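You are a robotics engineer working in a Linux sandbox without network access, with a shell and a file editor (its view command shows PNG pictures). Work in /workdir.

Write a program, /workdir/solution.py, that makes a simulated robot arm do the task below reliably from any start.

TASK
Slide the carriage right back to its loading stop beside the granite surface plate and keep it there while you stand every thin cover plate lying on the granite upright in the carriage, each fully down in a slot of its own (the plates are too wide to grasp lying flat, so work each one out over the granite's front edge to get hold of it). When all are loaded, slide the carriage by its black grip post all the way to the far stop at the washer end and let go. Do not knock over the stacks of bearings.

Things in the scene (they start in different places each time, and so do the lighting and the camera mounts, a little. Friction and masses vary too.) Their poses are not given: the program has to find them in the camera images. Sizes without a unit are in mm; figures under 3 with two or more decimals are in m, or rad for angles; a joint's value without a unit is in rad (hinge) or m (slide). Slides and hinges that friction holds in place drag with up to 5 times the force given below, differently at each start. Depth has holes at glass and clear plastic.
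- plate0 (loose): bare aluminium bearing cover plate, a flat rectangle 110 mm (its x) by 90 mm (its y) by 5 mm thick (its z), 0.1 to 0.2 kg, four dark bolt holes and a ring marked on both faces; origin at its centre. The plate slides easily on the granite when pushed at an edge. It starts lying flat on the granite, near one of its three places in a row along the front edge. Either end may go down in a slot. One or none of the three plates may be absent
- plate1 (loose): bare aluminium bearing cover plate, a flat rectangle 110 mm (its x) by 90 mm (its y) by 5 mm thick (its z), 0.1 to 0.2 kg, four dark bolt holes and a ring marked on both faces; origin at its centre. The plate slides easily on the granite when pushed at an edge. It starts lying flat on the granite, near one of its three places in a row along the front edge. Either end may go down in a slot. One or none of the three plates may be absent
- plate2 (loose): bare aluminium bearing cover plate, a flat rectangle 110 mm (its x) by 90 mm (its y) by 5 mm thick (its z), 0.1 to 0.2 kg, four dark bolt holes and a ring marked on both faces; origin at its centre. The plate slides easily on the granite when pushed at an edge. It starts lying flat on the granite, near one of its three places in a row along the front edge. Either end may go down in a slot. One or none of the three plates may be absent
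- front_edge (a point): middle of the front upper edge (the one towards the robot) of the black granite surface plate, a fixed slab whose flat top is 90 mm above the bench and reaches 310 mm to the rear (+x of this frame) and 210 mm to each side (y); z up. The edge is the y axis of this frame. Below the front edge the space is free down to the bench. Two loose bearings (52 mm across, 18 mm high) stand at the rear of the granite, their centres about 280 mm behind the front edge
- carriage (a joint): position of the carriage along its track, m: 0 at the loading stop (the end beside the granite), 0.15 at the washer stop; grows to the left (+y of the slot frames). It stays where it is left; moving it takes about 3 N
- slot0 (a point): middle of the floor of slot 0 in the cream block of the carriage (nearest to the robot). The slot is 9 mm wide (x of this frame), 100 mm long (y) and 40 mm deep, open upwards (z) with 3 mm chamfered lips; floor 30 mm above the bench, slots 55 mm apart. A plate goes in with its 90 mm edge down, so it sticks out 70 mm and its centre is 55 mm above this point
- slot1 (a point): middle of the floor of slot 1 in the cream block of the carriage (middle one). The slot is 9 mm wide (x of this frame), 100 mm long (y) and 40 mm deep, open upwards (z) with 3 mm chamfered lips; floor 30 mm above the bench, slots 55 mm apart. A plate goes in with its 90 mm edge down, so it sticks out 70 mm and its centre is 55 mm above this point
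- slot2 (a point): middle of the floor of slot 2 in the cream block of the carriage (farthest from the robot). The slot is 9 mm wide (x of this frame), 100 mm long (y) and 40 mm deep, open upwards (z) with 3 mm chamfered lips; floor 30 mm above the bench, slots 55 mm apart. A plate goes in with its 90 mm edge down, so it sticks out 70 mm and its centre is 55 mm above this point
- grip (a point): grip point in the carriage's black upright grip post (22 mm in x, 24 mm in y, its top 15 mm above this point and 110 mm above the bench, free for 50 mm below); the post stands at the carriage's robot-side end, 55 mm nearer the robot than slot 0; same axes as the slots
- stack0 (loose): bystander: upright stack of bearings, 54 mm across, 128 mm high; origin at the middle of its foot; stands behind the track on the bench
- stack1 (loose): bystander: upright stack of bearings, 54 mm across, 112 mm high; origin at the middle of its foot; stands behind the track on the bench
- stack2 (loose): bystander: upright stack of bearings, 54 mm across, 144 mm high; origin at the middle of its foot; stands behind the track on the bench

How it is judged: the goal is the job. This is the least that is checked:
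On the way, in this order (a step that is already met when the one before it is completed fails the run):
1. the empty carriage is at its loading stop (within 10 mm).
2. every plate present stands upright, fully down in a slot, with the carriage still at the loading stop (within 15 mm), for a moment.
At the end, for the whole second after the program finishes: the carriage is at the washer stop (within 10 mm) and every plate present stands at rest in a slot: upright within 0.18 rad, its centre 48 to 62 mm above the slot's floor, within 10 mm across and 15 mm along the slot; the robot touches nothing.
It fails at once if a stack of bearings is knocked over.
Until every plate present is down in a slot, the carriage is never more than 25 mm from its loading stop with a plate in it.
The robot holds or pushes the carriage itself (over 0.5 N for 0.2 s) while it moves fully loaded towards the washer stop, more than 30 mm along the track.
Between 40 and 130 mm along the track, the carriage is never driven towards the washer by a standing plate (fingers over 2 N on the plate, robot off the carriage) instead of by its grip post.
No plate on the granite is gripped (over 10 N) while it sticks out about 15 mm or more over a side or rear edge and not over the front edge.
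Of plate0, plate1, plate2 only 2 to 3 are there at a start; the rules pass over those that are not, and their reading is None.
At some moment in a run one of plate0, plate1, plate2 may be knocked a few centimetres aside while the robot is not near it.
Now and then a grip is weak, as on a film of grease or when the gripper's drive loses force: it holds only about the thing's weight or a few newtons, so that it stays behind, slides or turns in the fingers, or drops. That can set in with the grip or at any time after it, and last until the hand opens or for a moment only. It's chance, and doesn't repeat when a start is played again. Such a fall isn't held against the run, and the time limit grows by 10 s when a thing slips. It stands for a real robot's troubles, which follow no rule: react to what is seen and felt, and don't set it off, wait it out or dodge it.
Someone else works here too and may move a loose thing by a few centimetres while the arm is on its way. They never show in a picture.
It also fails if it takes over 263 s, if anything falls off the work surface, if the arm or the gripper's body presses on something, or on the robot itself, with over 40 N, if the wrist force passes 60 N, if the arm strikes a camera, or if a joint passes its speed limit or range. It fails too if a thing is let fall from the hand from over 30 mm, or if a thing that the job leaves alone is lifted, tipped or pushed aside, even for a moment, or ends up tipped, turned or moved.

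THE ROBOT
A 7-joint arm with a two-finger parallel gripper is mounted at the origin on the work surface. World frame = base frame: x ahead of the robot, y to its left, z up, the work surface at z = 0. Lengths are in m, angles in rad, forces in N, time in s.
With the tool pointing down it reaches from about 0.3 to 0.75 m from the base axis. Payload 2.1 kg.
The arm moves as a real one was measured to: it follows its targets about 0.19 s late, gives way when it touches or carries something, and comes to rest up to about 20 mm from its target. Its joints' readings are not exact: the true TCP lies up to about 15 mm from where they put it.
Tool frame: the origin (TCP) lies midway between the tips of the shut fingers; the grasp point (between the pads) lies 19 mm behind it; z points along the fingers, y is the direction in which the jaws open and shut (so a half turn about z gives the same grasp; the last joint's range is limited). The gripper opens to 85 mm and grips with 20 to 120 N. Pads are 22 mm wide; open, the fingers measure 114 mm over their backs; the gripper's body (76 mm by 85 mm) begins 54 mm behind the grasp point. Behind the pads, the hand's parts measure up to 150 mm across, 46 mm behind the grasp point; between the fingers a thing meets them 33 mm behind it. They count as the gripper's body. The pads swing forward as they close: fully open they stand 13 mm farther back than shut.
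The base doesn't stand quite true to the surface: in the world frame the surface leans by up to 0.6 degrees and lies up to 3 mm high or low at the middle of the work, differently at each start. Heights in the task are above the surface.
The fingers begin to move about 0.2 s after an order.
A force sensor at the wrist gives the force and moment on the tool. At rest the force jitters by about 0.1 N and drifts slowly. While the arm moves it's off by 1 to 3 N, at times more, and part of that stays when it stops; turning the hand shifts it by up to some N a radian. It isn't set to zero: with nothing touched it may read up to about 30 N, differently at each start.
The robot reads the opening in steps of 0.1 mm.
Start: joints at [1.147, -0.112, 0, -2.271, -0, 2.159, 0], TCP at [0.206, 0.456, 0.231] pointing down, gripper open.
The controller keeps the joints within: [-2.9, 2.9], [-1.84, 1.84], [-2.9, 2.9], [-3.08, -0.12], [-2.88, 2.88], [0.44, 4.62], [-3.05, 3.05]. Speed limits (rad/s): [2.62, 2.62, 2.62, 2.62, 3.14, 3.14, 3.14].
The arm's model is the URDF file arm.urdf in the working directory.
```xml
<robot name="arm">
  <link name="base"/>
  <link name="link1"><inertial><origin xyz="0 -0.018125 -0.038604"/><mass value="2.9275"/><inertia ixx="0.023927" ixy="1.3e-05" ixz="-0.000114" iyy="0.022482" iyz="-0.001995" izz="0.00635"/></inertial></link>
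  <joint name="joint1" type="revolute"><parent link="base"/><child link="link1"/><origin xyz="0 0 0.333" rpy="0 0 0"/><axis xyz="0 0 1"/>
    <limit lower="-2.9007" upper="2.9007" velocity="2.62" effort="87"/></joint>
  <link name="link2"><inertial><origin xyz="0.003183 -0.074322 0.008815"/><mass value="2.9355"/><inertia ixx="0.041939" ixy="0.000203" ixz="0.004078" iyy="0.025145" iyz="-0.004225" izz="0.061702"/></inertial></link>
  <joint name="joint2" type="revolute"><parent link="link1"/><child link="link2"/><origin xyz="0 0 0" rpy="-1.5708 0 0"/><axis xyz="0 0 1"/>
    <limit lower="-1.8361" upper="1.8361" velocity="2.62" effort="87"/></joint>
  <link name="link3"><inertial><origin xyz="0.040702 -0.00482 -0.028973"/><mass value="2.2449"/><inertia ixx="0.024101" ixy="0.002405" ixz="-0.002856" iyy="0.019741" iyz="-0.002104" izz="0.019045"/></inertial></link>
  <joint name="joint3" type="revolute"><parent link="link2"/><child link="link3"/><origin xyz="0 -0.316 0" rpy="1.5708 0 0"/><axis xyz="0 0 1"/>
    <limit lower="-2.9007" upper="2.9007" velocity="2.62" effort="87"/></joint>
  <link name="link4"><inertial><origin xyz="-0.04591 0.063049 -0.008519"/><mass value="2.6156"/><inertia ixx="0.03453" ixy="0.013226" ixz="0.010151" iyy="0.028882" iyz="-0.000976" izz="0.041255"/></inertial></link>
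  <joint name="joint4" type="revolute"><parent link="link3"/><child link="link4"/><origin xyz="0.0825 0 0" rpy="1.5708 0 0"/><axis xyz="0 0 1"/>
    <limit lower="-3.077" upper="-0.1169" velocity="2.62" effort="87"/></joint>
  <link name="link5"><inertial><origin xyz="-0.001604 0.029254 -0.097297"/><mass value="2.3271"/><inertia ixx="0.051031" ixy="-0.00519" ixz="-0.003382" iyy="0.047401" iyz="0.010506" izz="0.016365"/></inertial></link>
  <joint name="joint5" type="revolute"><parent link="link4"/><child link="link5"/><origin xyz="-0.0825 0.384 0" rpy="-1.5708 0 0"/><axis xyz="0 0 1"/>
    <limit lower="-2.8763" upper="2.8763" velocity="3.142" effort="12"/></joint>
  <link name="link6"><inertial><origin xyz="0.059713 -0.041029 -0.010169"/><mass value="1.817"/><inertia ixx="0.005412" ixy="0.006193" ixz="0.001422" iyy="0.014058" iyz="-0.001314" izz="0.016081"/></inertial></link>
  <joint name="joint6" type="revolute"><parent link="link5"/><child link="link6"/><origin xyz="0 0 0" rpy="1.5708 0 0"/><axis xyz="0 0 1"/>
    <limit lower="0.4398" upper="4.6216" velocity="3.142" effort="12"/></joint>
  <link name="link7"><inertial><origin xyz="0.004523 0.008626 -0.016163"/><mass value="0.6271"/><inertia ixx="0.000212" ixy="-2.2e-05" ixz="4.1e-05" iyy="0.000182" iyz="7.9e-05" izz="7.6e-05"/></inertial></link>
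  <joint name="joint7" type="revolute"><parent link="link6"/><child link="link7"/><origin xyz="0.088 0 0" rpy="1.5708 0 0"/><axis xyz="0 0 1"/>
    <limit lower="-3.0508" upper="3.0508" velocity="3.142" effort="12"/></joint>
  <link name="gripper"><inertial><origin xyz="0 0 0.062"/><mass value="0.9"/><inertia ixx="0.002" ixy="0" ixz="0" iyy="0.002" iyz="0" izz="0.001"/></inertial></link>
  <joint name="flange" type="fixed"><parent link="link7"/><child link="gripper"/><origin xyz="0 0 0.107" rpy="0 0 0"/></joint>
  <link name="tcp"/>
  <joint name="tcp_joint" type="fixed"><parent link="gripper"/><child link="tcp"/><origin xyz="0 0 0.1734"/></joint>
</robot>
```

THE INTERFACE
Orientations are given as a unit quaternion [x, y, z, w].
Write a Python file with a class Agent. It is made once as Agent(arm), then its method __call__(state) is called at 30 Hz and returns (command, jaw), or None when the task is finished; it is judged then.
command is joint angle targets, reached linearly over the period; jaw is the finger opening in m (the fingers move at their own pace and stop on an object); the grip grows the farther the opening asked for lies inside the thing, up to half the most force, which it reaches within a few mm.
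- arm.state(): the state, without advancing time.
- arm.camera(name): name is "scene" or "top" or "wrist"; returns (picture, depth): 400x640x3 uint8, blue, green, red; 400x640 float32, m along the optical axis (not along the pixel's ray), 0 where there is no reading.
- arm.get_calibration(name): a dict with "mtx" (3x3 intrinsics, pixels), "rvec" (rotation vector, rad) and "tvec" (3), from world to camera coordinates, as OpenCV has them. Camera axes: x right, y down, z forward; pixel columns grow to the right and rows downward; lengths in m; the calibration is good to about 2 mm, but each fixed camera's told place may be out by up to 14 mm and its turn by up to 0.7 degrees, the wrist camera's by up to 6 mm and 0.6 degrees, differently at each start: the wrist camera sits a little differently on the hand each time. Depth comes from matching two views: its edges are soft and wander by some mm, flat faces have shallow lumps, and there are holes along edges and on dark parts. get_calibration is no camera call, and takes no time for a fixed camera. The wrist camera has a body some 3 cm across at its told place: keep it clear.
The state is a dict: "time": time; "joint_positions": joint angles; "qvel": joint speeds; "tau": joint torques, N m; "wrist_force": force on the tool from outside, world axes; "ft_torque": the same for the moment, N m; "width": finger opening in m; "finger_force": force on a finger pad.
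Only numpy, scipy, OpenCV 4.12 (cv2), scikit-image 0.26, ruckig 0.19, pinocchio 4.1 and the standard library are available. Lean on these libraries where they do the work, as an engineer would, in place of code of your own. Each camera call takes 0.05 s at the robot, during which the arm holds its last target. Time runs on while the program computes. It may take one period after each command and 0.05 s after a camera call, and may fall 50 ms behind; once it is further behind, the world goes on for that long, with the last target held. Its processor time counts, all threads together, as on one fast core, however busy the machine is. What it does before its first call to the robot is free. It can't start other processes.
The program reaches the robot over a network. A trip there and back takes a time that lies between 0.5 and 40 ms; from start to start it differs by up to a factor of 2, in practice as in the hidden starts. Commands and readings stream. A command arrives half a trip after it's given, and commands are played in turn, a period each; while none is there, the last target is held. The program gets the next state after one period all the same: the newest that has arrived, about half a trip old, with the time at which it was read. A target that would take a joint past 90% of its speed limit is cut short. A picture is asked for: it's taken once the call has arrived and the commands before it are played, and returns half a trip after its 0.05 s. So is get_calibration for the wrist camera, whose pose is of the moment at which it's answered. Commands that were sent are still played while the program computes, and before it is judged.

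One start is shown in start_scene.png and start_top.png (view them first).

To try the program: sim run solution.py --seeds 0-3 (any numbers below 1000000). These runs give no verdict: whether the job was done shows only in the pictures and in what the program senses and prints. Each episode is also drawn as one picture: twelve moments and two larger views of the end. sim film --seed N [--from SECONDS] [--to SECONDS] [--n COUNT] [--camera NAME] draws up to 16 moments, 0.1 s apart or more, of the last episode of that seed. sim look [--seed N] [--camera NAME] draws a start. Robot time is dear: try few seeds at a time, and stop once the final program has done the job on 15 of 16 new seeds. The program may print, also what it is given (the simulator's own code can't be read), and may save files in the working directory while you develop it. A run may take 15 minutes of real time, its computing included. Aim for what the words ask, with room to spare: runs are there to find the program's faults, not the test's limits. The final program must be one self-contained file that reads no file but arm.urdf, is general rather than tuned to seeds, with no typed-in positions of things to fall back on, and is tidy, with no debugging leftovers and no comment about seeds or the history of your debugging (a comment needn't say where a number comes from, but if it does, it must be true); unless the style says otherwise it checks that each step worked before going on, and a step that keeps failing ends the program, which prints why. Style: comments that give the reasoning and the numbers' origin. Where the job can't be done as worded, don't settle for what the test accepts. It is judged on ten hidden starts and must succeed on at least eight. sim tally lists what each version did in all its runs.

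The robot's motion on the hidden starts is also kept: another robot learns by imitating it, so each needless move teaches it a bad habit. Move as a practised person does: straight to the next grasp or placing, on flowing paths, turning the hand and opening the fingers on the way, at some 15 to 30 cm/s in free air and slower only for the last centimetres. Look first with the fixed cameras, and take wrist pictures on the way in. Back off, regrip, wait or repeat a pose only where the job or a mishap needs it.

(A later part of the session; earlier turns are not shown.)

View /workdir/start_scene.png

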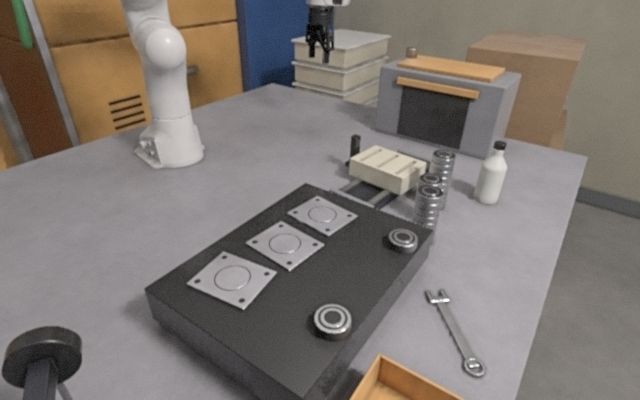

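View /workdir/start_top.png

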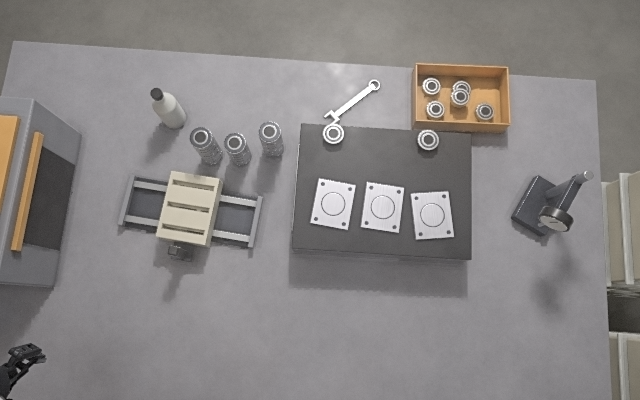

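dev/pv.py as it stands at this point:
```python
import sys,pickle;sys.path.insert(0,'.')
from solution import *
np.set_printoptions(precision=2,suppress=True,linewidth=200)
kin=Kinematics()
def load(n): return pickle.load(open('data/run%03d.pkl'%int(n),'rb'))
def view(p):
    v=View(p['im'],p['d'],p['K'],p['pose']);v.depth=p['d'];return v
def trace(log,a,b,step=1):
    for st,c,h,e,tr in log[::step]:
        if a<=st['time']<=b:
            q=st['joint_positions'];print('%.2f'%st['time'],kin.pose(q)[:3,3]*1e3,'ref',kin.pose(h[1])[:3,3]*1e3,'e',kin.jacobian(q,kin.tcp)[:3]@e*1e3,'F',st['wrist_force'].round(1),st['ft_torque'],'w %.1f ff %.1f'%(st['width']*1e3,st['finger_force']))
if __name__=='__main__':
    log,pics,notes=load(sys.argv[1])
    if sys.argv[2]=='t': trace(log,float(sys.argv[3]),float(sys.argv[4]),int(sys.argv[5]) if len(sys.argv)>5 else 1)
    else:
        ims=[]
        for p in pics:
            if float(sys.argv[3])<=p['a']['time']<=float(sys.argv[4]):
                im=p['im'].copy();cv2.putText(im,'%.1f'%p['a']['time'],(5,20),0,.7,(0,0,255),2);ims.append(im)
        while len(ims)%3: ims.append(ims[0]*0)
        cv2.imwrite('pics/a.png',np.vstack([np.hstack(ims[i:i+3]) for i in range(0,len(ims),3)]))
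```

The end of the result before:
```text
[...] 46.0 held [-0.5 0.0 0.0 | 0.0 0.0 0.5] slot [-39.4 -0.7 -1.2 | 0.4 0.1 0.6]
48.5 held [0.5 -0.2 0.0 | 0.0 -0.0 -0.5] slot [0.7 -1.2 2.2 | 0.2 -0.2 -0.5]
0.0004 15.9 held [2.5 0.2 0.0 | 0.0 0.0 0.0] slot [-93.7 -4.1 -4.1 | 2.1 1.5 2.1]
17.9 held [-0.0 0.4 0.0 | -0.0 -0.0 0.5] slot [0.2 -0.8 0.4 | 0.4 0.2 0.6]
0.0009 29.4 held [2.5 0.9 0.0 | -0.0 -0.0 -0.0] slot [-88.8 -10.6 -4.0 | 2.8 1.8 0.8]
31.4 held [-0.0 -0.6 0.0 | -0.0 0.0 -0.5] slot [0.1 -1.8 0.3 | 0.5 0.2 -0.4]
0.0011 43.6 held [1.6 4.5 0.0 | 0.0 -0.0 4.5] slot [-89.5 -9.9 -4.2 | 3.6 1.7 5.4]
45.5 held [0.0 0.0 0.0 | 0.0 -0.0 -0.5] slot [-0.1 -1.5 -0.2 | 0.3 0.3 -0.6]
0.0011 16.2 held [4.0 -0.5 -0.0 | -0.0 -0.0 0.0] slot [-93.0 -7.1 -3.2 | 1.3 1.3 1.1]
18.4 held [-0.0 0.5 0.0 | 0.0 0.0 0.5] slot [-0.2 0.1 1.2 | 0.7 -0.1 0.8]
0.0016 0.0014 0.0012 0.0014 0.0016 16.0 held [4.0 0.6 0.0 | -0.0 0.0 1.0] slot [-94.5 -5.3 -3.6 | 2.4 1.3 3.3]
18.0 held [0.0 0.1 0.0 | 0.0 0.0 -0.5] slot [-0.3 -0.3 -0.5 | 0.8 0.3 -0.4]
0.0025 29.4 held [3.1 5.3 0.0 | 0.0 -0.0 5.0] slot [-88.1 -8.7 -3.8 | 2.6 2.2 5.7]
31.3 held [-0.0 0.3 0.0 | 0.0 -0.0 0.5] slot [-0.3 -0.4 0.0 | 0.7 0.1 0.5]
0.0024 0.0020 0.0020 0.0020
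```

```bash
cd /workdir; tail -n 30 data/run011.txt; tail -n 28 data/run012.txt | head -14;  python dev/pv.py 9 t 45.2 46.1; python dev/pv.py 11 t 21.6 24.6 3; python dev/pv.py 11 p 18 26;cp pics/a.png pics/b.png; python dev/pv.py 12 p 31.4 38;python -c "
import cv2,numpy as np;cv2.imwrite('pics/a.png',np.vstack([cv2.imread('pics/b.png'),cv2.imread('pics/a.png')]))"
```

View /workdir/pics/a.png

```text
1.8 post [8.7 -11.1 12.6 | -1.0 -1.4 1.4] mount [-0.0676 -0.01   -0.1371]
4.6 slide 0.0905 (0.0937, True) [ -1.5578 -19.9829   2.1971]
7.1 plate [-4.8 -3.8 1.4 | -2.2 -0.6 4.3] overhang -43.4 yaw -0.7 True
8.3 touch 0.0011
8.4 plate [1.2 -1.8 -1.5 | -0.2 0.0 -0.3] overhang -44.5 yaw -1.0 False
11.5 plate [-6.2 8.2 -5.7 | 1.3 1.1 1.1] overhang 37.6 yaw -2.9 False
16.2 held [4.0 -0.5 -0.0 | -0.0 -0.0 0.0] slot [-93.0 -7.1 -3.2 | 1.3 1.3 1.1]
18.4 held [-0.0 0.5 0.0 | 0.0 0.0 0.5] slot [-0.2 0.1 1.2 | 0.7 -0.1 0.8]
18.4 way -0.0020
20.9 plate [-2.0 2.6 -3.0 | -0.1 0.2 0.8] overhang -142.4 yaw 0.8 True
20.9 !! the plate lies badly; straightening it
22.2 touch 0.0016
25.4 plate [22.1 6.9 -0.8 | -0.1 0.2 33.4] overhang -75.6 yaw 33.3 True
25.4 !! the plate still lies badly
29.4 plate [1.3 3.2 1.4 | -0.0 -0.2 -2.0] overhang -76.3 yaw 33.1 True
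29.4 !! the plate lies badly; straightening it
30.5 touch 0.0014
32.9 plate [21.5 -1.0 -1.0 | -0.0 0.2 33.2] overhang -74.8 yaw 33.1 True
32.9 !! the plate still lies badly
36.9 plate [3.0 1.2 1.0 | -0.0 -0.2 -1.9] overhang -75.8 yaw 33.2 True
36.9 !! the plate lies badly; straightening it
38.0 touch 0.0012
40.6 plate [21.0 -1.0 -1.0 | -0.0 0.2 33.2] overhang -75.6 yaw 33.3 True
40.6 !! the plate still lies badly
44.5 plate [3.6 1.6 1.0 | -0.0 -0.2 -1.9] overhang -75.5 yaw 33.0 True
44.5 !! the plate lies badly; straightening it
45.6 touch 0.0014
48.2 plate [21.2 -0.9 -1.0 | -0.0 0.2 33.6] overhang -75.6 yaw 33.3 True
48.2 !! the plate still lies badly
48.2 !! giving up: no plate got into slot 0 in 4 tries
21.5 plate [1.1 0.1 -0.8 | -0.1 -0.1 0.3] overhang -56.0 yaw 6.4 False
24.7 plate [-5.1 9.9 -5.3 | 0.7 1.6 0.7] overhang 41.1 yaw -0.5 True
26.9 !! weak 13.1718 0.0048
27.6 weak ends 65.1878 0.0039
29.4 held [3.1 5.3 0.0 | 0.0 -0.0 5.0] slot [-88.1 -8.7 -3.8 | 2.6 2.2 5.7]
31.3 held [-0.0 0.3 0.0 | 0.0 -0.0 0.5] slot [-0.3 -0.4 0.0 | 0.7 0.1 0.5]
31.3 way -0.0025
33.9 plate [-1.3 5.5 -1.4 | -0.0 0.1 1.9] overhang -122.2 yaw 1.1 True
33.9 !! the plate lies badly; straightening it
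35.1 touch 0.0024
37.9 plate [18.5 -5.4 -0.3 | -0.1 0.0 -26.3] overhang -69.6 yaw -26.0 True
37.9 !! the plate still lies badly
42.3 plate [1.6 3.0 0.6 | 0.1 -0.2 -0.9] overhang -69.2 yaw -25.9 True
42.3 !! the plate lies badly; straightening it
45.22 [506.99 137.89 193.82] ref [508.63 139.39 180.48] e [ 1.97 -1.52  0.28] F [ 1.1 -5.3 -0.2] [-0.74 -0.03  0.04] w 3.9 ff 63.1
45.25 [507.09 138.68 190.6 ] ref [508.56 140.03 177.68] e [ 1.8  -1.63  0.34] F [ 1.1 -5.1  0.1] [-0.73 -0.03  0.02] w 3.9 ff 63.1
45.28 [507.17 139.48 187.37] ref [508.5  140.58 175.26] e [ 1.64 -1.71  0.37] F [ 1.2 -5.5 -0. ] [-0.73 -0.03  0.02] w 3.9 ff 63.1
45.32 [507.24 140.25 184.18] ref [508.45 141.02 173.29] e [ 1.48 -1.77  0.36] F [ 1.1 -4.9 -0.1] [-0.75 -0.02  0.02] w 3.9 ff 63.1
45.35 [507.31 140.98 181.14] ref [508.42 141.36 171.78] e [ 1.34 -1.81  0.32] F [ 1.  -4.4 -0.5] [-0.75 -0.03  0.02] w 3.9 ff 63.1
45.38 [507.37 141.62 178.36] ref [508.39 141.59 170.66] e [ 1.21 -1.8   0.25] F [ 0.5 -4.9 -0.5] [-0.74  0.    0.03] w 3.9 ff 63.1
45.42 [507.44 142.15 175.94] ref [508.38 141.73 169.8 ] e [ 1.09 -1.77  0.18] F [ 0.6 -5.1 -0.7] [-0.74 -0.03  0.03] w 3.9 ff 63.1
45.45 [507.49 142.54 173.94] ref [508.39 141.79 169.08] e [ 0.98 -1.69  0.12] F [ 0.8 -5.7 -0.8] [-0.75 -0.02  0.03] w 3.9 ff 63.1
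45.48 [507.54 142.79 172.37] ref [508.4  141.8  168.35] e [ 0.9  -1.58  0.1 ] F [ 0.7 -5.5 -1. ] [-0.76 -0.01  0.05] w 3.9 ff 63.1
45.52 [507.57 142.88 171.16] ref [508.41 141.79 167.51] e [ 0.84 -1.41  0.14] F [ 1.2 -5.2 -1.9] [-0.74 -0.03  0.03] w 3.9 ff 63.1
45.55 [507.6  142.85 170.22] ref [508.43 141.79 166.56] e [ 0.79 -1.21  0.22] F [ 1.2 -5.4 -0.9] [-0.75 -0.02  0.04] w 3.9 ff 63.1
45.58 [507.63 142.78 169.41] ref [508.45 141.78 165.56] e [ 0.76 -1.03  0.3 ] F [ 0.7 -6.2 -0.7] [-0.77 -0.03  0.02] w 3.9 ff 63.1
45.62 [507.66 142.72 168.65] ref [508.47 141.78 164.56] e [ 0.72 -0.93  0.36] F [ 1.3 -5.4 -0.2] [-0.73 -0.04  0.03] w 3.9 ff 63.1
45.65 [507.68 142.64 167.83] ref [508.49 141.78 163.56] e [ 0.72 -0.84  0.44] F [ 1.6 -6.2 -0.4] [-0.74 -0.02  0.03] w 3.9 ff 63.1
45.68 [507.71 142.55 166.95] ref [508.51 141.77 162.56] e [ 0.71 -0.76  0.47] F [ 1.1 -5.9 -0.5] [-0.76 -0.01  0.02] w 3.9 ff 63.1
45.72 [507.75 142.44 166.03] ref [508.53 141.77 161.56] e [ 0.68 -0.65  0.48] F [ 1.3 -5.3 -0.6] [-0.75 -0.03  0.03] w 3.9 ff 63.1
45.75 [507.8  142.33 165.11] ref [508.55 141.76 160.56] e [ 0.66 -0.55  0.4 ] F [ 0.9 -5.1 -0.9] [-0.76 -0.02  0.03] w 3.9 ff 63.1
45.78 [507.85 142.23 164.2 ] ref [508.57 141.76 159.56] e [ 0.62 -0.45  0.31] F [ 1.  -5.1 -0.4] [-0.76 -0.01  0.02] w 3.9 ff 63.1
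45.82 [507.91 142.12 163.28] ref [508.59 141.75 158.56] e [ 0.59 -0.35  0.23] F [ 0.9 -5.5 -0.4] [-0.75 -0.04  0.03] w 3.9 ff 63.1
45.85 [507.96 142.03 162.36] ref [508.61 141.75 157.58] e [ 0.55 -0.26  0.15] F [ 1.  -5.6 -0.3] [-0.76 -0.02  0.04] w 3.9 ff 63.1
45.88 [508.06 142.04 161.52] ref [508.63 141.75 156.64] e [ 0.47 -0.27 -0.  ] F [-0.6 -4.9 10.9] [0.51 0.36 0.11] w 3.9 ff 65.1
45.92 [508.58 142.3  161.63] ref [508.63 142.31 160.12] e [-0.03 -0.54 -1.12] F [ 1.1 -5.6  0.7] [-0.79  0.02  0.03] w 3.9 ff 63.1
46.03 [508.68 142.36 159.67] ref [508.62 142.31 160.54] e [-0.06 -0.54 -1.82] F [ 1.1 -5.2  0.3] [-0.74 -0.03  0.02] w 3.9 ff 63.1
46.07 [508.48 142.33 158.54] ref [508.61 142.31 161.  ] e [ 0.15 -0.35 -0.52] F [ 1.6 -5.4 -0.2] [-0.73 -0.14  0.03] w 3.9 ff 63.1
46.10 [508.46 142.28 157.39] ref [508.6  142.31 161.56] e [ 0.18 -0.14  1.44] F [ 1.3 -4.9  0.1] [-0.72 -0.15 -0.01] w 3.9 ff 63.1
21.68 [ 659.62 -321.86  133.47] ref [ 673.44 -321.6   120.12] e [-0.32  0.98  0.08] F [ 2.   7.2 -1.7] [-0.37  0.15  0.04] w 48.0 ff 0.0
21.78 [ 669.86 -321.59  123.47] ref [ 680.84 -322.    112.73] e [-0.44  0.2   0.47] F [ 1.8  8.1 -1.1] [-0.37  0.1   0.05] w 48.0 ff 0.0
21.88 [ 678.43 -321.85  115.13] ref [ 684.01 -322.24  107.81] e [-0.22 -0.    0.38] F [ 3.5  8.6 -2.2] [-0.37  0.11  0.02] w 48.0 ff 0.0
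21.98 [ 683.42 -322.64  109.31] ref [ 684.39 -322.36  104.54] e [ 0.    0.46 -0.16] F [ 2.8  9.1 -1.3] [-0.38  0.06  0.05] w 48.0 ff 0.0
22.08 [ 684.74 -323.1   105.15] ref [ 684.44 -322.48  101.54] e [-0.34  0.75 -0.19] F [ 2.6  8.7 -2. ] [-0.37  0.15  0.03] w 48.0 ff 0.0
22.18 [ 685.26 -323.42  103.73] ref [ 684.48 -322.59   98.55] e [-0.85  1.   -0.64] F [ 3.   8.  -0.6] [-0.4   0.05  0.04] w 48.0 ff 0.0
22.28 [ 685.35 -323.44  103.46] ref [ 684.82 -323.41  103.44] e [-0.89  0.92 -2.97] F [0.6 8.6 1.6] [-0.23  0.56  0.08] w 48.0 ff 1.2
22.38 [ 685.13 -323.38  103.26] ref [ 681.82 -323.22  103.39] e [ 0.1  -0.06  0.19] F [3.3 8.1 5.1] [-0.28 -0.14  0.01] w 48.0 ff 3.5
22.48 [ 684.96 -323.55  103.28] ref [ 676.36 -322.87  103.3 ] e [-0.95  0.2   0.15] F [6.1 9.6 5.4] [ 0.21 -0.81 -0.04] w 48.0 ff 3.5
22.58 [ 684.78 -323.48  103.35] ref [ 670.37 -322.5   103.19] e [-4.64  0.36 -0.01] F [7.4 8.8 5.4] [-0.   -1.23 -0.08] w 48.0 ff 3.8
22.68 [ 682.62 -323.33  103.4 ] ref [ 664.38 -322.12  103.09] e [-8.34  0.56 -0.2 ] F [7.7 8.2 5.5] [-0.31 -1.25 -0.08] w 48.0 ff 3.8
22.78 [ 677.53 -322.86  103.31] ref [ 658.39 -321.74  102.99] e [-9.22  0.46 -0.21] F [7.3 7.7 5.6] [-0.36 -1.24 -0.08] w 48.0 ff 3.7
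22.88 [ 670.36 -322.38  103.13] ref [ 652.41 -321.36  102.88] e [-8.05  0.37 -0.11] F [7.8 8.  6.2] [-0.3  -1.12 -0.06] w 48.0 ff 3.6
22.98 [ 662.56 -322.02  102.94] ref [ 646.42 -320.99  102.78] e [-6.25  0.4  -0.01] F [7.8 8.1 5.6] [-0.28 -1.15 -0.06] w 48.0 ff 3.6
23.08 [ 655.06 -321.72  102.78] ref [ 640.43 -320.61  102.68] e [-4.74  0.49  0.05] F [6.9 7.3 5.7] [-0.29 -1.07 -0.08] w 48.0 ff 3.5
23.18 [ 648.09 -321.33  102.66] ref [ 634.45 -320.23  102.57] e [-3.76  0.48  0.08] F [6.9 8.1 5.4] [-0.33 -1.06 -0.08] w 48.0 ff 3.5
23.28 [ 641.5  -320.88  102.56] ref [ 628.46 -319.85  102.47] e [-3.16  0.4   0.07] F [7.4 8.  5.6] [-0.36 -1.17 -0.08] w 48.0 ff 3.5
23.38 [ 635.1  -320.38  102.46] ref [ 622.47 -319.48  102.37] e [-2.75  0.28  0.07] F [7.6 7.9 5.3] [-0.36 -1.16 -0.07] w 48.0 ff 3.5
23.48 [ 628.75 -319.92  102.33] ref [ 616.48 -319.1   102.26] e [-2.38  0.2   0.1 ] F [7.6 7.8 4.6] [-0.34 -1.17 -0.09] w 48.0 ff 3.5
23.58 [ 622.37 -319.54  102.19] ref [ 610.5  -318.72  102.16] e [-1.99  0.2   0.13] F [7.5 7.6 5. ] [-0.36 -1.15 -0.05] w 48.0 ff 3.4
23.68 [ 616.03 -319.16  102.07] ref [ 604.51 -318.34  102.05] e [-1.65  0.2   0.15] F [7.2 7.4 4.7] [-0.34 -1.07 -0.06] w 48.0 ff 3.4
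23.78 [ 609.78 -318.74  101.97] ref [ 598.52 -317.97  101.95] e [-1.38  0.15  0.15] F [7.1 7.7 4.5] [-0.37 -1.18 -0.08] w 48.0 ff 3.4
23.88 [ 603.6  -318.28  101.86] ref [ 592.65 -317.6   101.85] e [-1.18  0.07  0.15] F [7.2 8.4 5.5] [-0.35 -1.15 -0.07] w 48.0 ff 3.4
23.98 [ 597.44 -317.84  101.74] ref [ 588.52 -317.34  101.78] e [-1.06  0.01  0.17] F [6.4 8.  5.2] [-0.36 -1.06 -0.07] w 48.0 ff 3.4
24.08 [ 592.22 -317.44  101.63] ref [ 587.22 -317.25  101.76] e [-1.46 -0.04  0.19] F [6.8 7.9 4.5] [-0.39 -1.1  -0.07] w 48.0 ff 3.4
24.18 [ 589.41 -317.13  101.58] ref [ 587.19 -317.25  101.75] e [-1.73 -0.16  0.18] F [6.6 7.5 4.9] [-0.48 -1.02 -0.05] w 48.0 ff 3.3
24.28 [ 588.48 -316.97  101.55] ref [ 588.48 -316.97  101.62] e [-1.3  -0.29  0.2 ] F [6.7 7.6 4.7] [-0.48 -1.08 -0.05] w 48.0 ff 3.3
24.38 [ 588.31 -316.94  101.54] ref [ 588.48 -316.97  105.48] e [-1.13 -0.32  0.21] F [6.8 7.3 5. ] [-0.49 -1.07 -0.07] w 48.0 ff 3.3
24.48 [ 585.59 -316.75  103.51] ref [ 588.48 -316.97  118.75] e [ 2.9  -0.22  1.19] F [ 2.8  8.5 -3.1] [-0.35  0.16  0.03] w 48.0 ff 0.0
24.58 [ 582.33 -317.08  112.85] ref [ 588.48 -316.97  138.22] e [6.16 0.1  4.58] F [ 3.   8.4 -2.9] [-0.38  0.17  0.03] w 48.0 ff 0.0
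```

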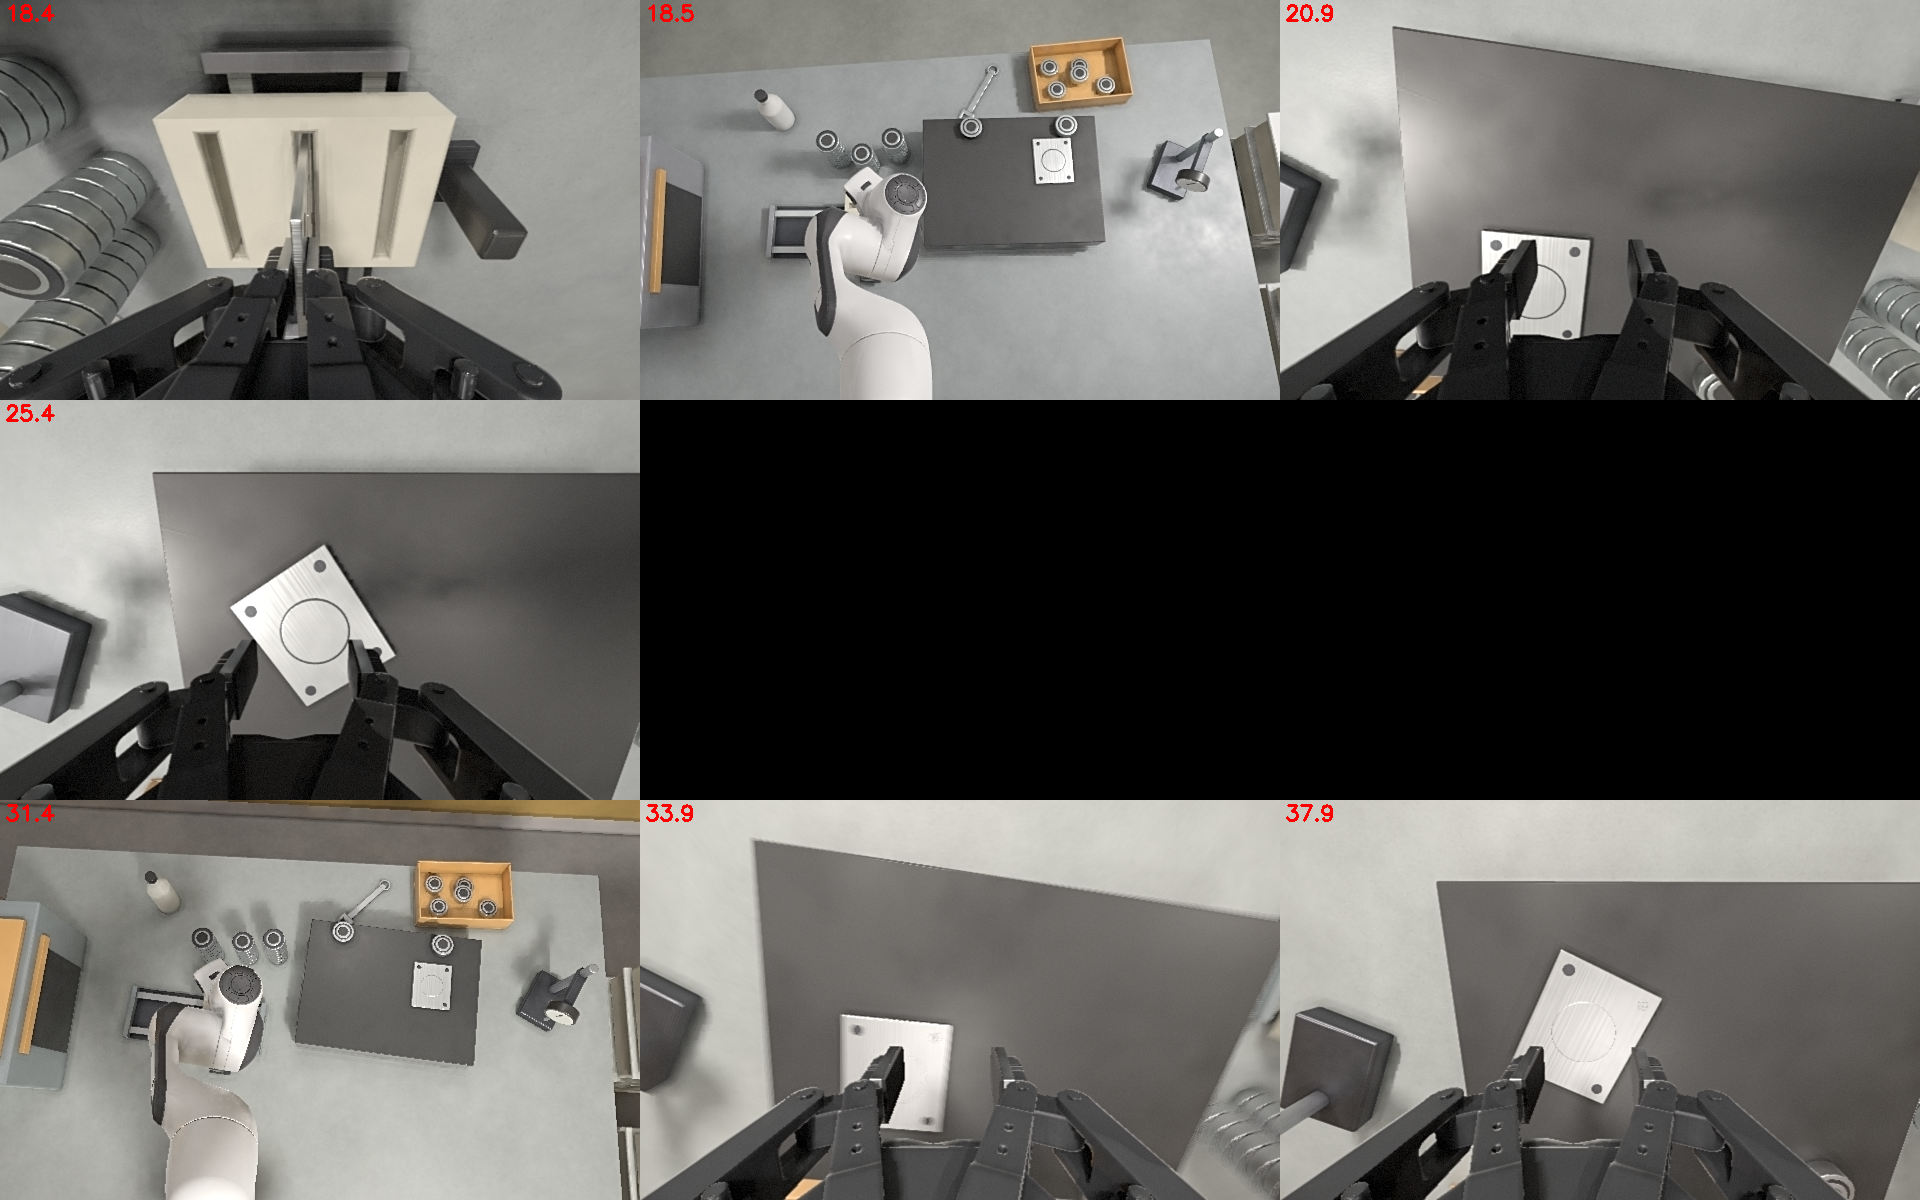

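```bash
cd /workdir; python dev/pv.py 11 t 30.2 32.2 2;  python dev/pv.py 12 t 35 37 4; python dev/pv.py 12 t 43.2 45 3; python dev/pv.py 1 t 10.3 13.5 4
```

```text
30.20 [ 609.37 -311.66  114.38] ref [ 610.26 -310.14  105.69] e [ 0.55  1.91 -0.06] F [ 2.2  9.  -1.9] [-0.38  0.13 -0.05] w 48.0 ff 0.0
30.27 [ 609.66 -311.73  109.25] ref [ 610.3  -310.22  103.55] e [ 0.49  1.74 -0.  ] F [ 2.5  8.  -3. ] [-0.38  0.14 -0.05] w 48.0 ff 0.0
30.33 [ 609.83 -311.72  105.79] ref [ 610.33 -310.29  101.55] e [0.43 1.59 0.11] F [ 2.4  7.9 -2.5] [-0.37  0.12 -0.05] w 48.0 ff 0.0
30.40 [ 609.91 -311.65  103.39] ref [ 610.37 -310.36   99.55] e [0.39 1.43 0.27] F [ 2.   7.9 -1.4] [-0.37  0.13 -0.04] w 48.0 ff 0.0
30.47 [ 610.01 -311.65  102.01] ref [ 610.4  -310.43   97.55] e [0.32 1.39 0.25] F [-2.   9.8  4.5] [0.09 1.34 0.05] w 48.0 ff 2.8
30.53 [ 610.31 -311.81  102.08] ref [ 610.2  -311.76  102.24] e [ 0.05  1.48 -1.58] F [0.1 8.6 4.2] [-0.09  0.74  0.01] w 48.0 ff 3.1
30.60 [ 610.31 -311.79  102.07] ref [ 609.78 -311.65  102.23] e [ 0.09  1.39 -3.57] F [-0.1  8.3  3.5] [-0.07  0.67 -0.01] w 48.0 ff 2.7
30.67 [ 610.08 -311.68  101.89] ref [ 608.82 -311.4   102.2 ] e [ 0.12 -0.08  0.35] F [2.3 7.9 5.5] [-0.41  0.16 -0.04] w 48.0 ff 3.6
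30.73 [ 609.76 -311.76  101.85] ref [ 607.38 -311.03  102.16] e [0.08 0.09 0.37] F [2.9 7.8 5.8] [-0.35  0.03 -0.02] w 48.0 ff 3.8
30.80 [ 609.05 -311.86  101.8 ] ref [ 605.74 -310.6   102.12] e [-0.08  0.42  0.4 ] F [3.1 8.7 5.2] [-0.32  0.   -0.01] w 48.0 ff 3.9
30.87 [ 607.97 -311.98  101.77] ref [ 604.1  -310.22  102.08] e [-0.38  0.9   0.4 ] F [3.7 8.5 5.3] [-0.31 -0.02 -0.01] w 48.0 ff 3.9
30.93 [ 606.71 -312.06  101.77] ref [ 602.45 -309.93  102.04] e [-0.77  1.41  0.36] F [3.1 7.5 5.8] [-0.38 -0.08 -0.01] w 48.0 ff 3.9
31.00 [ 605.44 -312.07  101.8 ] ref [ 600.79 -309.76  102.01] e [-1.18  1.82  0.28] F [3.3 7.7 5.2] [-0.42 -0.12 -0.01] w 48.0 ff 3.8
31.07 [ 604.17 -312.02  101.84] ref [ 599.13 -309.65  101.98] e [-1.59  2.07  0.2 ] F [3.7 6.6 6.2] [-0.49 -0.18  0.  ] w 48.0 ff 3.8
31.13 [ 602.88 -311.92  101.87] ref [ 597.48 -309.57  101.95] e [-1.98  2.16  0.14] F [4.1 7.4 6.1] [-0.53 -0.26  0.01] w 48.0 ff 3.7
31.20 [ 601.56 -311.79  101.88] ref [ 595.82 -309.48  101.91] e [-2.34  2.13  0.09] F [4.6 7.1 6. ] [-0.54 -0.3  -0.01] w 48.0 ff 3.7
31.27 [ 600.21 -311.61  101.88] ref [ 594.16 -309.39  101.88] e [-2.66  2.05  0.07] F [5.2 7.5 5.6] [-0.56 -0.4  -0.  ] w 48.0 ff 3.6
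31.33 [ 598.83 -311.41  101.86] ref [ 592.5  -309.3   101.85] e [-2.96  1.93  0.05] F [5.1 7.4 6.2] [-0.57 -0.49  0.01] w 48.0 ff 3.6
31.40 [ 597.42 -311.17  101.84] ref [ 590.86 -309.21  101.82] e [-3.22  1.78  0.04] F [4.2 6.7 6.1] [-0.56 -0.57  0.03] w 48.0 ff 3.5
31.47 [ 595.99 -310.9   101.81] ref [ 589.4  -309.13  101.8 ] e [-3.46  1.59  0.04] F [5.3 6.8 5.6] [-0.55 -0.63  0.03] w 48.0 ff 3.5
31.53 [ 594.55 -310.58  101.77] ref [ 588.43 -309.08  101.78] e [-3.68  1.37  0.04] F [5.4 7.1 5.1] [-0.54 -0.69  0.05] w 48.0 ff 3.4
31.60 [ 593.25 -310.24  101.75] ref [ 588.01 -309.06  101.77] e [-3.85  1.1   0.04] F [5.9 6.8 5.3] [-0.59 -0.76  0.03] w 48.0 ff 3.3
31.67 [ 592.18 -309.91  101.74] ref [ 587.95 -309.06  101.77] e [-3.8   0.83  0.04] F [6.6 6.3 4.7] [-0.65 -0.96 -0.01] w 48.0 ff 3.2
31.73 [ 591.75 -309.79  101.75] ref [ 587.95 -309.06  101.77] e [-3.82  0.72  0.02] F [6.7 6.6 4.7] [-0.61 -0.86  0.02] w 48.0 ff 3.1
31.80 [ 591.69 -309.76  101.75] ref [ 591.69 -309.76  101.82] e [-3.74  0.69  0.02] F [7.1 6.4 4.5] [-0.65 -1.04  0.01] w 48.0 ff 3.1
31.87 [ 591.69 -309.76  101.75] ref [ 591.69 -309.76  103.48] e [-3.74  0.69  0.02] F [7.  6.5 4.4] [-0.64 -1.03 -0.  ] w 48.0 ff 3.1
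31.93 [ 591.81 -309.78  102.27] ref [ 591.69 -309.76  109.01] e [-0.31  0.06 -0.41] F [ 3.3  7.1 -1.7] [-0.44  0.04  0.09] w 48.0 ff 0.3
32.00 [ 590.45 -309.19  104.02] ref [ 591.69 -309.76  118.94] e [ 1.24 -0.57  0.89] F [ 2.5  8.1 -3.1] [-0.33  0.19  0.12] w 48.0 ff 0.0
32.07 [ 589.26 -308.79  109.33] ref [ 591.69 -309.76  131.75] e [ 2.43 -0.97  2.38] F [ 2.3  8.7 -2.9] [-0.36  0.18  0.1 ] w 48.0 ff 0.0
32.13 [ 588.7  -308.61  118.81] ref [ 591.69 -309.76  145.08] e [ 2.99 -1.15  2.32] F [ 3.8  8.4 -3.5] [-0.35  0.18  0.12] w 48.0 ff 0.0
32.20 [ 588.54 -308.48  131.22] ref [ 591.69 -309.76  158.13] e [ 3.15 -1.29  1.99] F [ 3.5  7.9 -1.9] [-0.36  0.18  0.12] w 48.0 ff 0.0
35.10 [ 660.39 -338.46   99.05] ref [ 659.96 -338.32   98.68] e [-0.48  1.1  -0.55] F [-5.3  4.  -1.8] [-0.    0.04  0.07] w 48.0 ff 0.0
35.23 [ 660.34 -338.5    98.61] ref [ 656.61 -338.04   98.64] e [-0.47  0.19  0.07] F [-4.3  4.3  3.5] [-0.12 -0.33  0.09] w 48.0 ff 3.4
35.37 [ 660.18 -338.57   98.52] ref [ 649.15 -337.41   98.54] e [-2.44  0.44  0.12] F [-1.2  4.8  3.6] [ 0.09 -1.11  0.17] w 48.0 ff 3.4
35.50 [ 659.31 -338.42   98.36] ref [ 641.18 -336.74   98.43] e [-8.24  0.81  0.15] F [0.2 4.3 3.4] [-0.13 -1.57  0.17] w 48.0 ff 3.5
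35.63 [ 653.42 -337.72   98.28] ref [ 633.21 -336.07   98.33] e [-10.31   0.75   0.12] F [-0.5  3.7  3.9] [-0.19 -1.51  0.1 ] w 48.0 ff 3.5
35.77 [ 643.44 -336.88   98.14] ref [ 625.24 -335.4    98.23] e [-8.32  0.61  0.19] F [-0.2  3.4  3.8] [-0.21 -1.46  0.2 ] w 48.0 ff 3.4
35.90 [ 633.04 -336.09   98.02] ref [ 617.27 -334.73   98.12] e [-5.9   0.51  0.22] F [0.3 4.1 4. ] [-0.19 -1.39  0.18] w 48.0 ff 3.3
36.03 [ 623.48 -335.23   97.91] ref [ 609.3  -334.06   98.02] e [-4.31  0.33  0.23] F [-0.4  3.   3.4] [-0.19 -1.38  0.18] w 48.0 ff 3.3
36.17 [ 614.58 -334.32   97.8 ] ref [ 601.33 -333.4    97.92] e [-3.39  0.09  0.24] F [-0.9  3.4  3.3] [-0.24 -1.33  0.16] w 48.0 ff 3.3
36.30 [ 606.08 -333.38   97.69] ref [ 593.36 -332.73   97.81] e [-2.85 -0.17  0.25] F [-0.2  3.9  3.3] [-0.21 -1.33  0.16] w 48.0 ff 3.2
36.43 [ 597.77 -332.46   97.58] ref [ 586.05 -332.11   97.72] e [-2.52 -0.42  0.25] F [-0.2  3.7  3. ] [-0.21 -1.34  0.15] w 48.0 ff 3.2
36.57 [ 590.13 -331.62   97.49] ref [ 583.05 -331.86   97.68] e [-2.73 -0.61  0.24] F [-1.1  3.8  2.9] [-0.19 -1.31  0.17] w 48.0 ff 3.2
36.70 [ 586.05 -331.1    97.44] ref [ 582.95 -331.85   97.68] e [-2.8  -0.79  0.24] F [-0.8  3.2  3. ] [-0.24 -1.31  0.18] w 48.0 ff 3.0
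36.83 [ 585.04 -330.94   97.43] ref [ 585.17 -330.96   97.96] e [-2.09 -0.91  0.24] F [-0.2  3.2  2.6] [-0.26 -1.36  0.17] w 48.0 ff 3.1
36.97 [ 583.59 -330.55   98.33] ref [ 585.17 -330.96  109.16] e [ 1.58 -0.41  0.33] F [-5.3  4.3 -5. ] [ 0.06 -0.    0.04] w 48.0 ff 0.0
43.27 [ 601.86 -337.19   99.92] ref [ 601.86 -337.01   95.63] e [-0.05  0.27  0.04] F [-5.8  4.2 -2.9] [ 0.04 -0.    0.04] w 48.0 ff 0.0
43.38 [ 602.18 -337.15   98.19] ref [ 601.94 -337.08   97.87] e [-0.34  0.19 -0.61] F [-5.   3.4 -1.7] [0.01 0.01 0.04] w 48.0 ff 0.0
43.48 [ 602.19 -337.15   97.85] ref [ 601.22 -337.01   97.86] e [-0.21  0.07 -0.15] F [-6.5  4.8  4.5] [0.08 0.21 0.02] w 48.0 ff 3.7
43.58 [ 601.89 -337.09   97.83] ref [ 599.52 -336.84   97.84] e [-0.25  0.04  0.04] F [-5.1  4.   4. ] [-0.05 -0.1   0.05] w 48.0 ff 3.7
43.67 [ 601.   -336.85   97.75] ref [ 597.46 -336.65   97.8 ] e [-0.65 -0.07  0.1 ] F [-5.5  3.8  4.7] [-0.06 -0.11  0.03] w 48.0 ff 3.9
43.77 [ 599.63 -336.55   97.68] ref [ 595.66 -336.49   97.77] e [-1.3  -0.19  0.13] F [-4.9  4.1  4.5] [-0.06 -0.18  0.03] w 48.0 ff 3.9
43.88 [ 598.29 -336.33   97.65] ref [ 593.88 -336.35   97.74] e [-1.91 -0.23  0.14] F [-5.1  4.4  4.2] [-0.02 -0.31  0.04] w 48.0 ff 3.8
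43.98 [ 597.01 -336.16   97.61] ref [ 591.87 -336.19   97.71] e [-2.41 -0.25  0.14] F [-4.2  3.9  4. ] [-0.04 -0.43  0.07] w 48.0 ff 3.7
44.08 [ 595.53 -335.99   97.56] ref [ 590.03 -336.06   97.68] e [-2.87 -0.27  0.17] F [-3.3  4.2  3.3] [-0.06 -0.54  0.09] w 48.0 ff 3.6
44.17 [ 593.99 -335.84   97.49] ref [ 588.31 -335.93   97.65] e [-3.29 -0.27  0.2 ] F [-2.9  3.7  3.4] [-0.1  -0.63  0.09] w 48.0 ff 3.5
44.27 [ 592.56 -335.76   97.43] ref [ 586.37 -335.78   97.62] e [-3.6  -0.22  0.23] F [-2.8  4.   4.1] [-0.09 -0.79  0.12] w 48.0 ff 3.5
44.38 [ 591.02 -335.69   97.36] ref [ 584.48 -335.64   97.59] e [-3.88 -0.15  0.27] F [-1.9  3.8  3.2] [-0.12 -0.88  0.12] w 48.0 ff 3.4
44.48 [ 589.29 -335.66   97.28] ref [ 583.45 -335.56   97.58] e [-4.15 -0.04  0.32] F [-2.1  3.6  3.2] [-0.18 -0.95  0.13] w 48.0 ff 3.3
44.58 [ 587.84 -335.61   97.25] ref [ 583.28 -335.55   97.57] e [-4.12  0.02  0.33] F [-1.1  3.3  3.1] [-0.26 -1.28  0.17] w 48.0 ff 3.0
44.67 [ 587.46 -335.65   97.25] ref [ 583.28 -335.55   97.57] e [-4.17  0.1   0.32] F [-0.6  3.5  3.2] [-0.1  -1.32  0.17] w 48.0 ff 3.1
44.77 [ 587.45 -335.64   97.25] ref [ 587.45 -335.64   97.31] e [-4.17  0.09  0.33] F [-0.8  3.1  3.1] [-0.24 -1.25  0.17] w 48.0 ff 3.1
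44.88 [ 587.37 -335.62   97.24] ref [ 587.45 -335.64  101.17] e [-4.09  0.06  0.33] F [-0.2  2.6  2.5] [-0.32 -1.38  0.18] w 48.0 ff 2.9
44.98 [ 585.46 -335.36   99.45] ref [ 587.45 -335.64  114.44] e [ 1.99 -0.28  0.95] F [-5.4  3.5 -4.6] [0.02 0.07 0.07] w 48.0 ff 0.0
10.39 [ 597.11 -121.     98.35] ref [ 597.24 -121.03   94.53] e [ 0.01  0.06 -0.  ] F [ 2.8 -0.2  0.1] [ 0.04 -0.01 -0.  ] w 60.0 ff 0.0
10.53 [ 597.27 -121.16   94.39] ref [ 597.37 -121.13   90.53] e [-0.03  0.12  0.16] F [ 2.5 -0.8  0.2] [ 0.02 -0.01 -0.01] w 60.0 ff 0.0
10.66 [ 597.69 -121.24   93.75] ref [ 597.36 -121.17   93.57] e [-0.35  0.13 -2.26] F [ 0.5 -0.7  5.4] [0.29 0.69 0.06] w 60.0 ff 2.3
10.79 [ 597.48 -121.2    93.57] ref [ 597.36 -121.17   93.57] e [-0.13  0.03 -0.  ] F [ 2.3 -0.6  8.8] [0.32 0.12 0.02] w 60.0 ff 4.5
10.93 [ 597.48 -121.2    93.57] ref [ 597.73 -121.1    93.58] e [-0.13  0.03 -0.01] F [ 2.4 -1.   9. ] [0.23 0.16 0.  ] w 60.0 ff 4.4
11.06 [ 597.49 -121.2    93.56] ref [ 601.38 -120.38   93.67] e [0.   0.05 0.01] F [ 1.9 -1.   9. ] [0.19 0.18 0.01] w 60.0 ff 4.4
11.19 [ 597.64 -121.17   93.48] ref [ 608.63 -118.94   93.86] e [3.19 0.68 0.17] F [-1.2 -2.   9.9] [-0.12  1.14  0.12] w 60.0 ff 4.8
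11.32 [ 598.94 -121.1    93.5 ] ref [ 616.48 -117.39   94.06] e [7.85 1.75 0.26] F [-2.4 -1.7  7.4] [-0.22  1.24 -0.03] w 60.0 ff 3.8
11.46 [ 605.87 -119.99   93.64] ref [ 624.33 -115.84   94.27] e [8.77 2.17 0.34] F [-2.9 -2.2  8. ] [-0.18  1.32  0.01] w 60.0 ff 4.0
11.59 [ 615.03 -117.93   93.81] ref [ 632.17 -114.29   94.47] e [7.46 1.69 0.39] F [-4.2 -2.6 11.8] [-0.15  1.87  0.11] w 60.0 ff 6.1
11.72 [ 624.29 -115.77   94.02] ref [ 640.02 -112.75   94.68] e [6.03 1.09 0.38] F [-2.6 -2.1  9.2] [-0.1   1.49  0.12] w 60.0 ff 4.6
11.86 [ 633.21 -113.97   94.22] ref [ 647.86 -111.2    94.88] e [4.95 0.85 0.39] F [-1.1 -1.8  6.3] [-0.01  1.14  0.11] w 60.0 ff 3.3
11.99 [ 641.83 -112.38   94.39] ref [ 655.71 -109.65   95.08] e [4.18 0.82 0.42] F [-2.1 -1.7  8.2] [-0.02  1.41  0.15] w 60.0 ff 4.2
12.12 [ 650.29 -110.85   94.56] ref [ 662.68 -108.27   95.26] e [3.56 0.84 0.47] F [-2.9 -2.1 10.3] [-0.02  1.6   0.15] w 60.0 ff 5.0
12.26 [ 657.65 -109.54   94.7 ] ref [ 665.78 -107.66   95.35] e [3.75 1.02 0.52] F [-3.1 -2.2 11.9] [-0.03  1.77  0.17] w 60.0 ff 5.7
12.39 [ 661.42 -108.99   94.8 ] ref [ 665.69 -107.68   95.34] e [4.1  1.27 0.54] F [-4.  -1.8 11.9] [0.05 1.95 0.18] w 60.0 ff 6.0
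12.53 [ 662.23 -108.73   94.79] ref [ 663.94 -108.02   95.3 ] e [3.46 1.05 0.55] F [-3.1 -2.4  9.4] [-0.05  1.51  0.2 ] w 60.0 ff 4.5
12.66 [ 664.45 -108.73   94.86] ref [ 661.14 -108.57   95.22] e [-0.58  0.69  0.42] F [ 1.1 -2.2  8.2] [-0.24  0.39  0.17] w 60.0 ff 3.8
12.79 [ 664.98 -109.13   94.99] ref [ 658.32 -109.13   95.15] e [-4.    0.51  0.2 ] F [ 2.4 -2.2  8.1] [-0.26  0.12  0.17] w 60.0 ff 3.7
12.93 [ 663.62 -109.32   95.09] ref [ 656.47 -109.49   95.1 ] e [-5.5   0.13  0.04] F [ 4.6 -2.3  6.2] [-0.44 -0.29  0.15] w 60.0 ff 3.5
13.06 [ 662.35 -109.86   95.13] ref [ 656.08 -109.57   95.09] e [-6.03  0.3  -0.04] F [ 3.5 -2.9  7.6] [-0.42 -0.3   0.18] w 60.0 ff 3.8
13.19 [ 662.04 -110.     95.15] ref [ 656.08 -109.57   95.09] e [-5.95  0.39 -0.06] F [ 5.  -3.   6.6] [-0.44 -0.68  0.12] w 60.0 ff 3.3
13.32 [ 661.99 -109.99   95.15] ref [ 656.09 -109.57   95.14] e [-5.9   0.38 -0.06] F [ 4.7 -2.   7.4] [-0.35 -0.56  0.1 ] w 60.0 ff 3.6
13.46 [ 662.06 -109.94   95.75] ref [ 657.17 -109.57  100.54] e [-5.99  0.34 -0.79] F [ 2.7 -1.4 -0.4] [0.06 0.02 0.01] w 60.0 ff 0.0
```

```bash
cd /workdir; cat > dev/h6.py <<'E'
from pv import *
def colour_slot(v,b,slot):
    # slot centre from brightness profiles of the block's outline
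    out=[]
    for x0 in(-.0825,.0825):
        sp=grid((x0-.006,-.05),(x0+.006,.05),.00025);c=v.colours(b,sp);pr=np.median(c[...,2]+(c[...,2]-c[...,0])*2,1);g=np.abs(np.gradient(pr));out.append(sp[g.argmax(),0,0]*1e3-x0*1e3)
    return np.array(out)
for n in range(3,13):
  log,pics,notes=load(n);row=[]
  for p in pics:
    if 'held' not in p: continue
    e,b,r=p['held'];v=view(p)
    if relative(b,r)[2,3]<.09: continue
    P=v.cloud(r@shift(z=-.0025),1);P=P[(abs(P[:,2])<.007)&(abs(P[:,1]+.045)<.002)&(abs(P[:,0])<.05)]
    mid=lambda z:np.mean(np.percentile(z,[3,97]))*1e3
    row.append('%.1f %.1f %s'%(mid(P[P[:,0]<-.01,2]),mid(P[P[:,0]>.01,2]),colour_slot(v,b,0).round(1)))
  print(n,' | '.join(row))
E
python dev/h6.py; for i in 6 7 8 9 10; do python - <<E
import sys;sys.path.insert(0,'dev')
from pv import *
log,pics,notes=load($i)
ts=[t for t,w in notes if w[0]=='held']
T=np.array([l[0]['time'] for l in log]);F=np.array([l[0]['wrist_force'] for l in log]);z=np.array([kin.pose(l[0]['joint_positions'])[2,3] for l in log])
for a,b in zip(ts[0::2],ts[1::2]):
    k=(T>a+.7)&(T<b);k&=z>z[k].min()+.003;print($i,abs(F[k]-np.median(F[k],0)).max(0),end=' ')
print()
E
done
```

```text
3 -0.2 -0.7 [ 0.  -0.5] | -0.0 -0.8 [ 0.5 -0.5]
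4 0.2 0.5 [ 0.  -0.5] | 0.2 0.6 [-0.2  5.8] | 0.1 0.6 [-1.  -1.5]
5 -0.5 0.1 [-0.5  0.2] | -0.3 0.2 [-0.8  1.2] | -0.1 0.5 [-0.5  0.2]
6 -0.2 0.4 [ 0. -1.] | -0.0 -0.0 [0.5 5.8] | 0.1 0.3 [-0.5  6. ]
7 -0.0 0.5 [-0.2  0. ] | 0.0 0.5 [-1. -6.] | 0.2 0.7 [-0.2  5. ]
8 -0.2 -0.4 [1.  0.5] | -0.1 -0.2 [0.2 4.8] | -0.1 -0.6 [ 0.2 -0.2]
9 -0.2 0.1 [ 0.5 -1. ] | -0.1 -0.0 [ 0.8 -0.8] | 0.1 0.3 [1. 0.]
10 0.2 0.3 [ 0.5 -0.5] | 0.1 -0.2 [ 0.8 -2.2] | 0.2 0.3 [ 0.2 -5. ]
11 -0.7 -0.5 [-0.2 -0.2]
12 0.1 -0.2 [1.  0.5] | -0.2 -0.6 [0.5 0.8]
6 [1.14 0.76 1.63] 6 [0.66 0.66 1.02] 6 [0.79 0.65 0.92] 
7 [0.9  0.83 1.18] 7 [0.52 1.02 0.67] 7 [0.68 0.67 1.17] 
8 [0.51 0.97 0.87] 8 [0.64 0.51 1.41] 8 [0.85 0.71 1.05] 
9 [0.75 0.55 0.76] 9 [0.69 0.54 0.81] 9 [0.54 0.79 1.23] 
10 [0.49 0.7  0.92] 10 [0.93 0.6  1.17] 10 [0.6  1.13 0.94]
```

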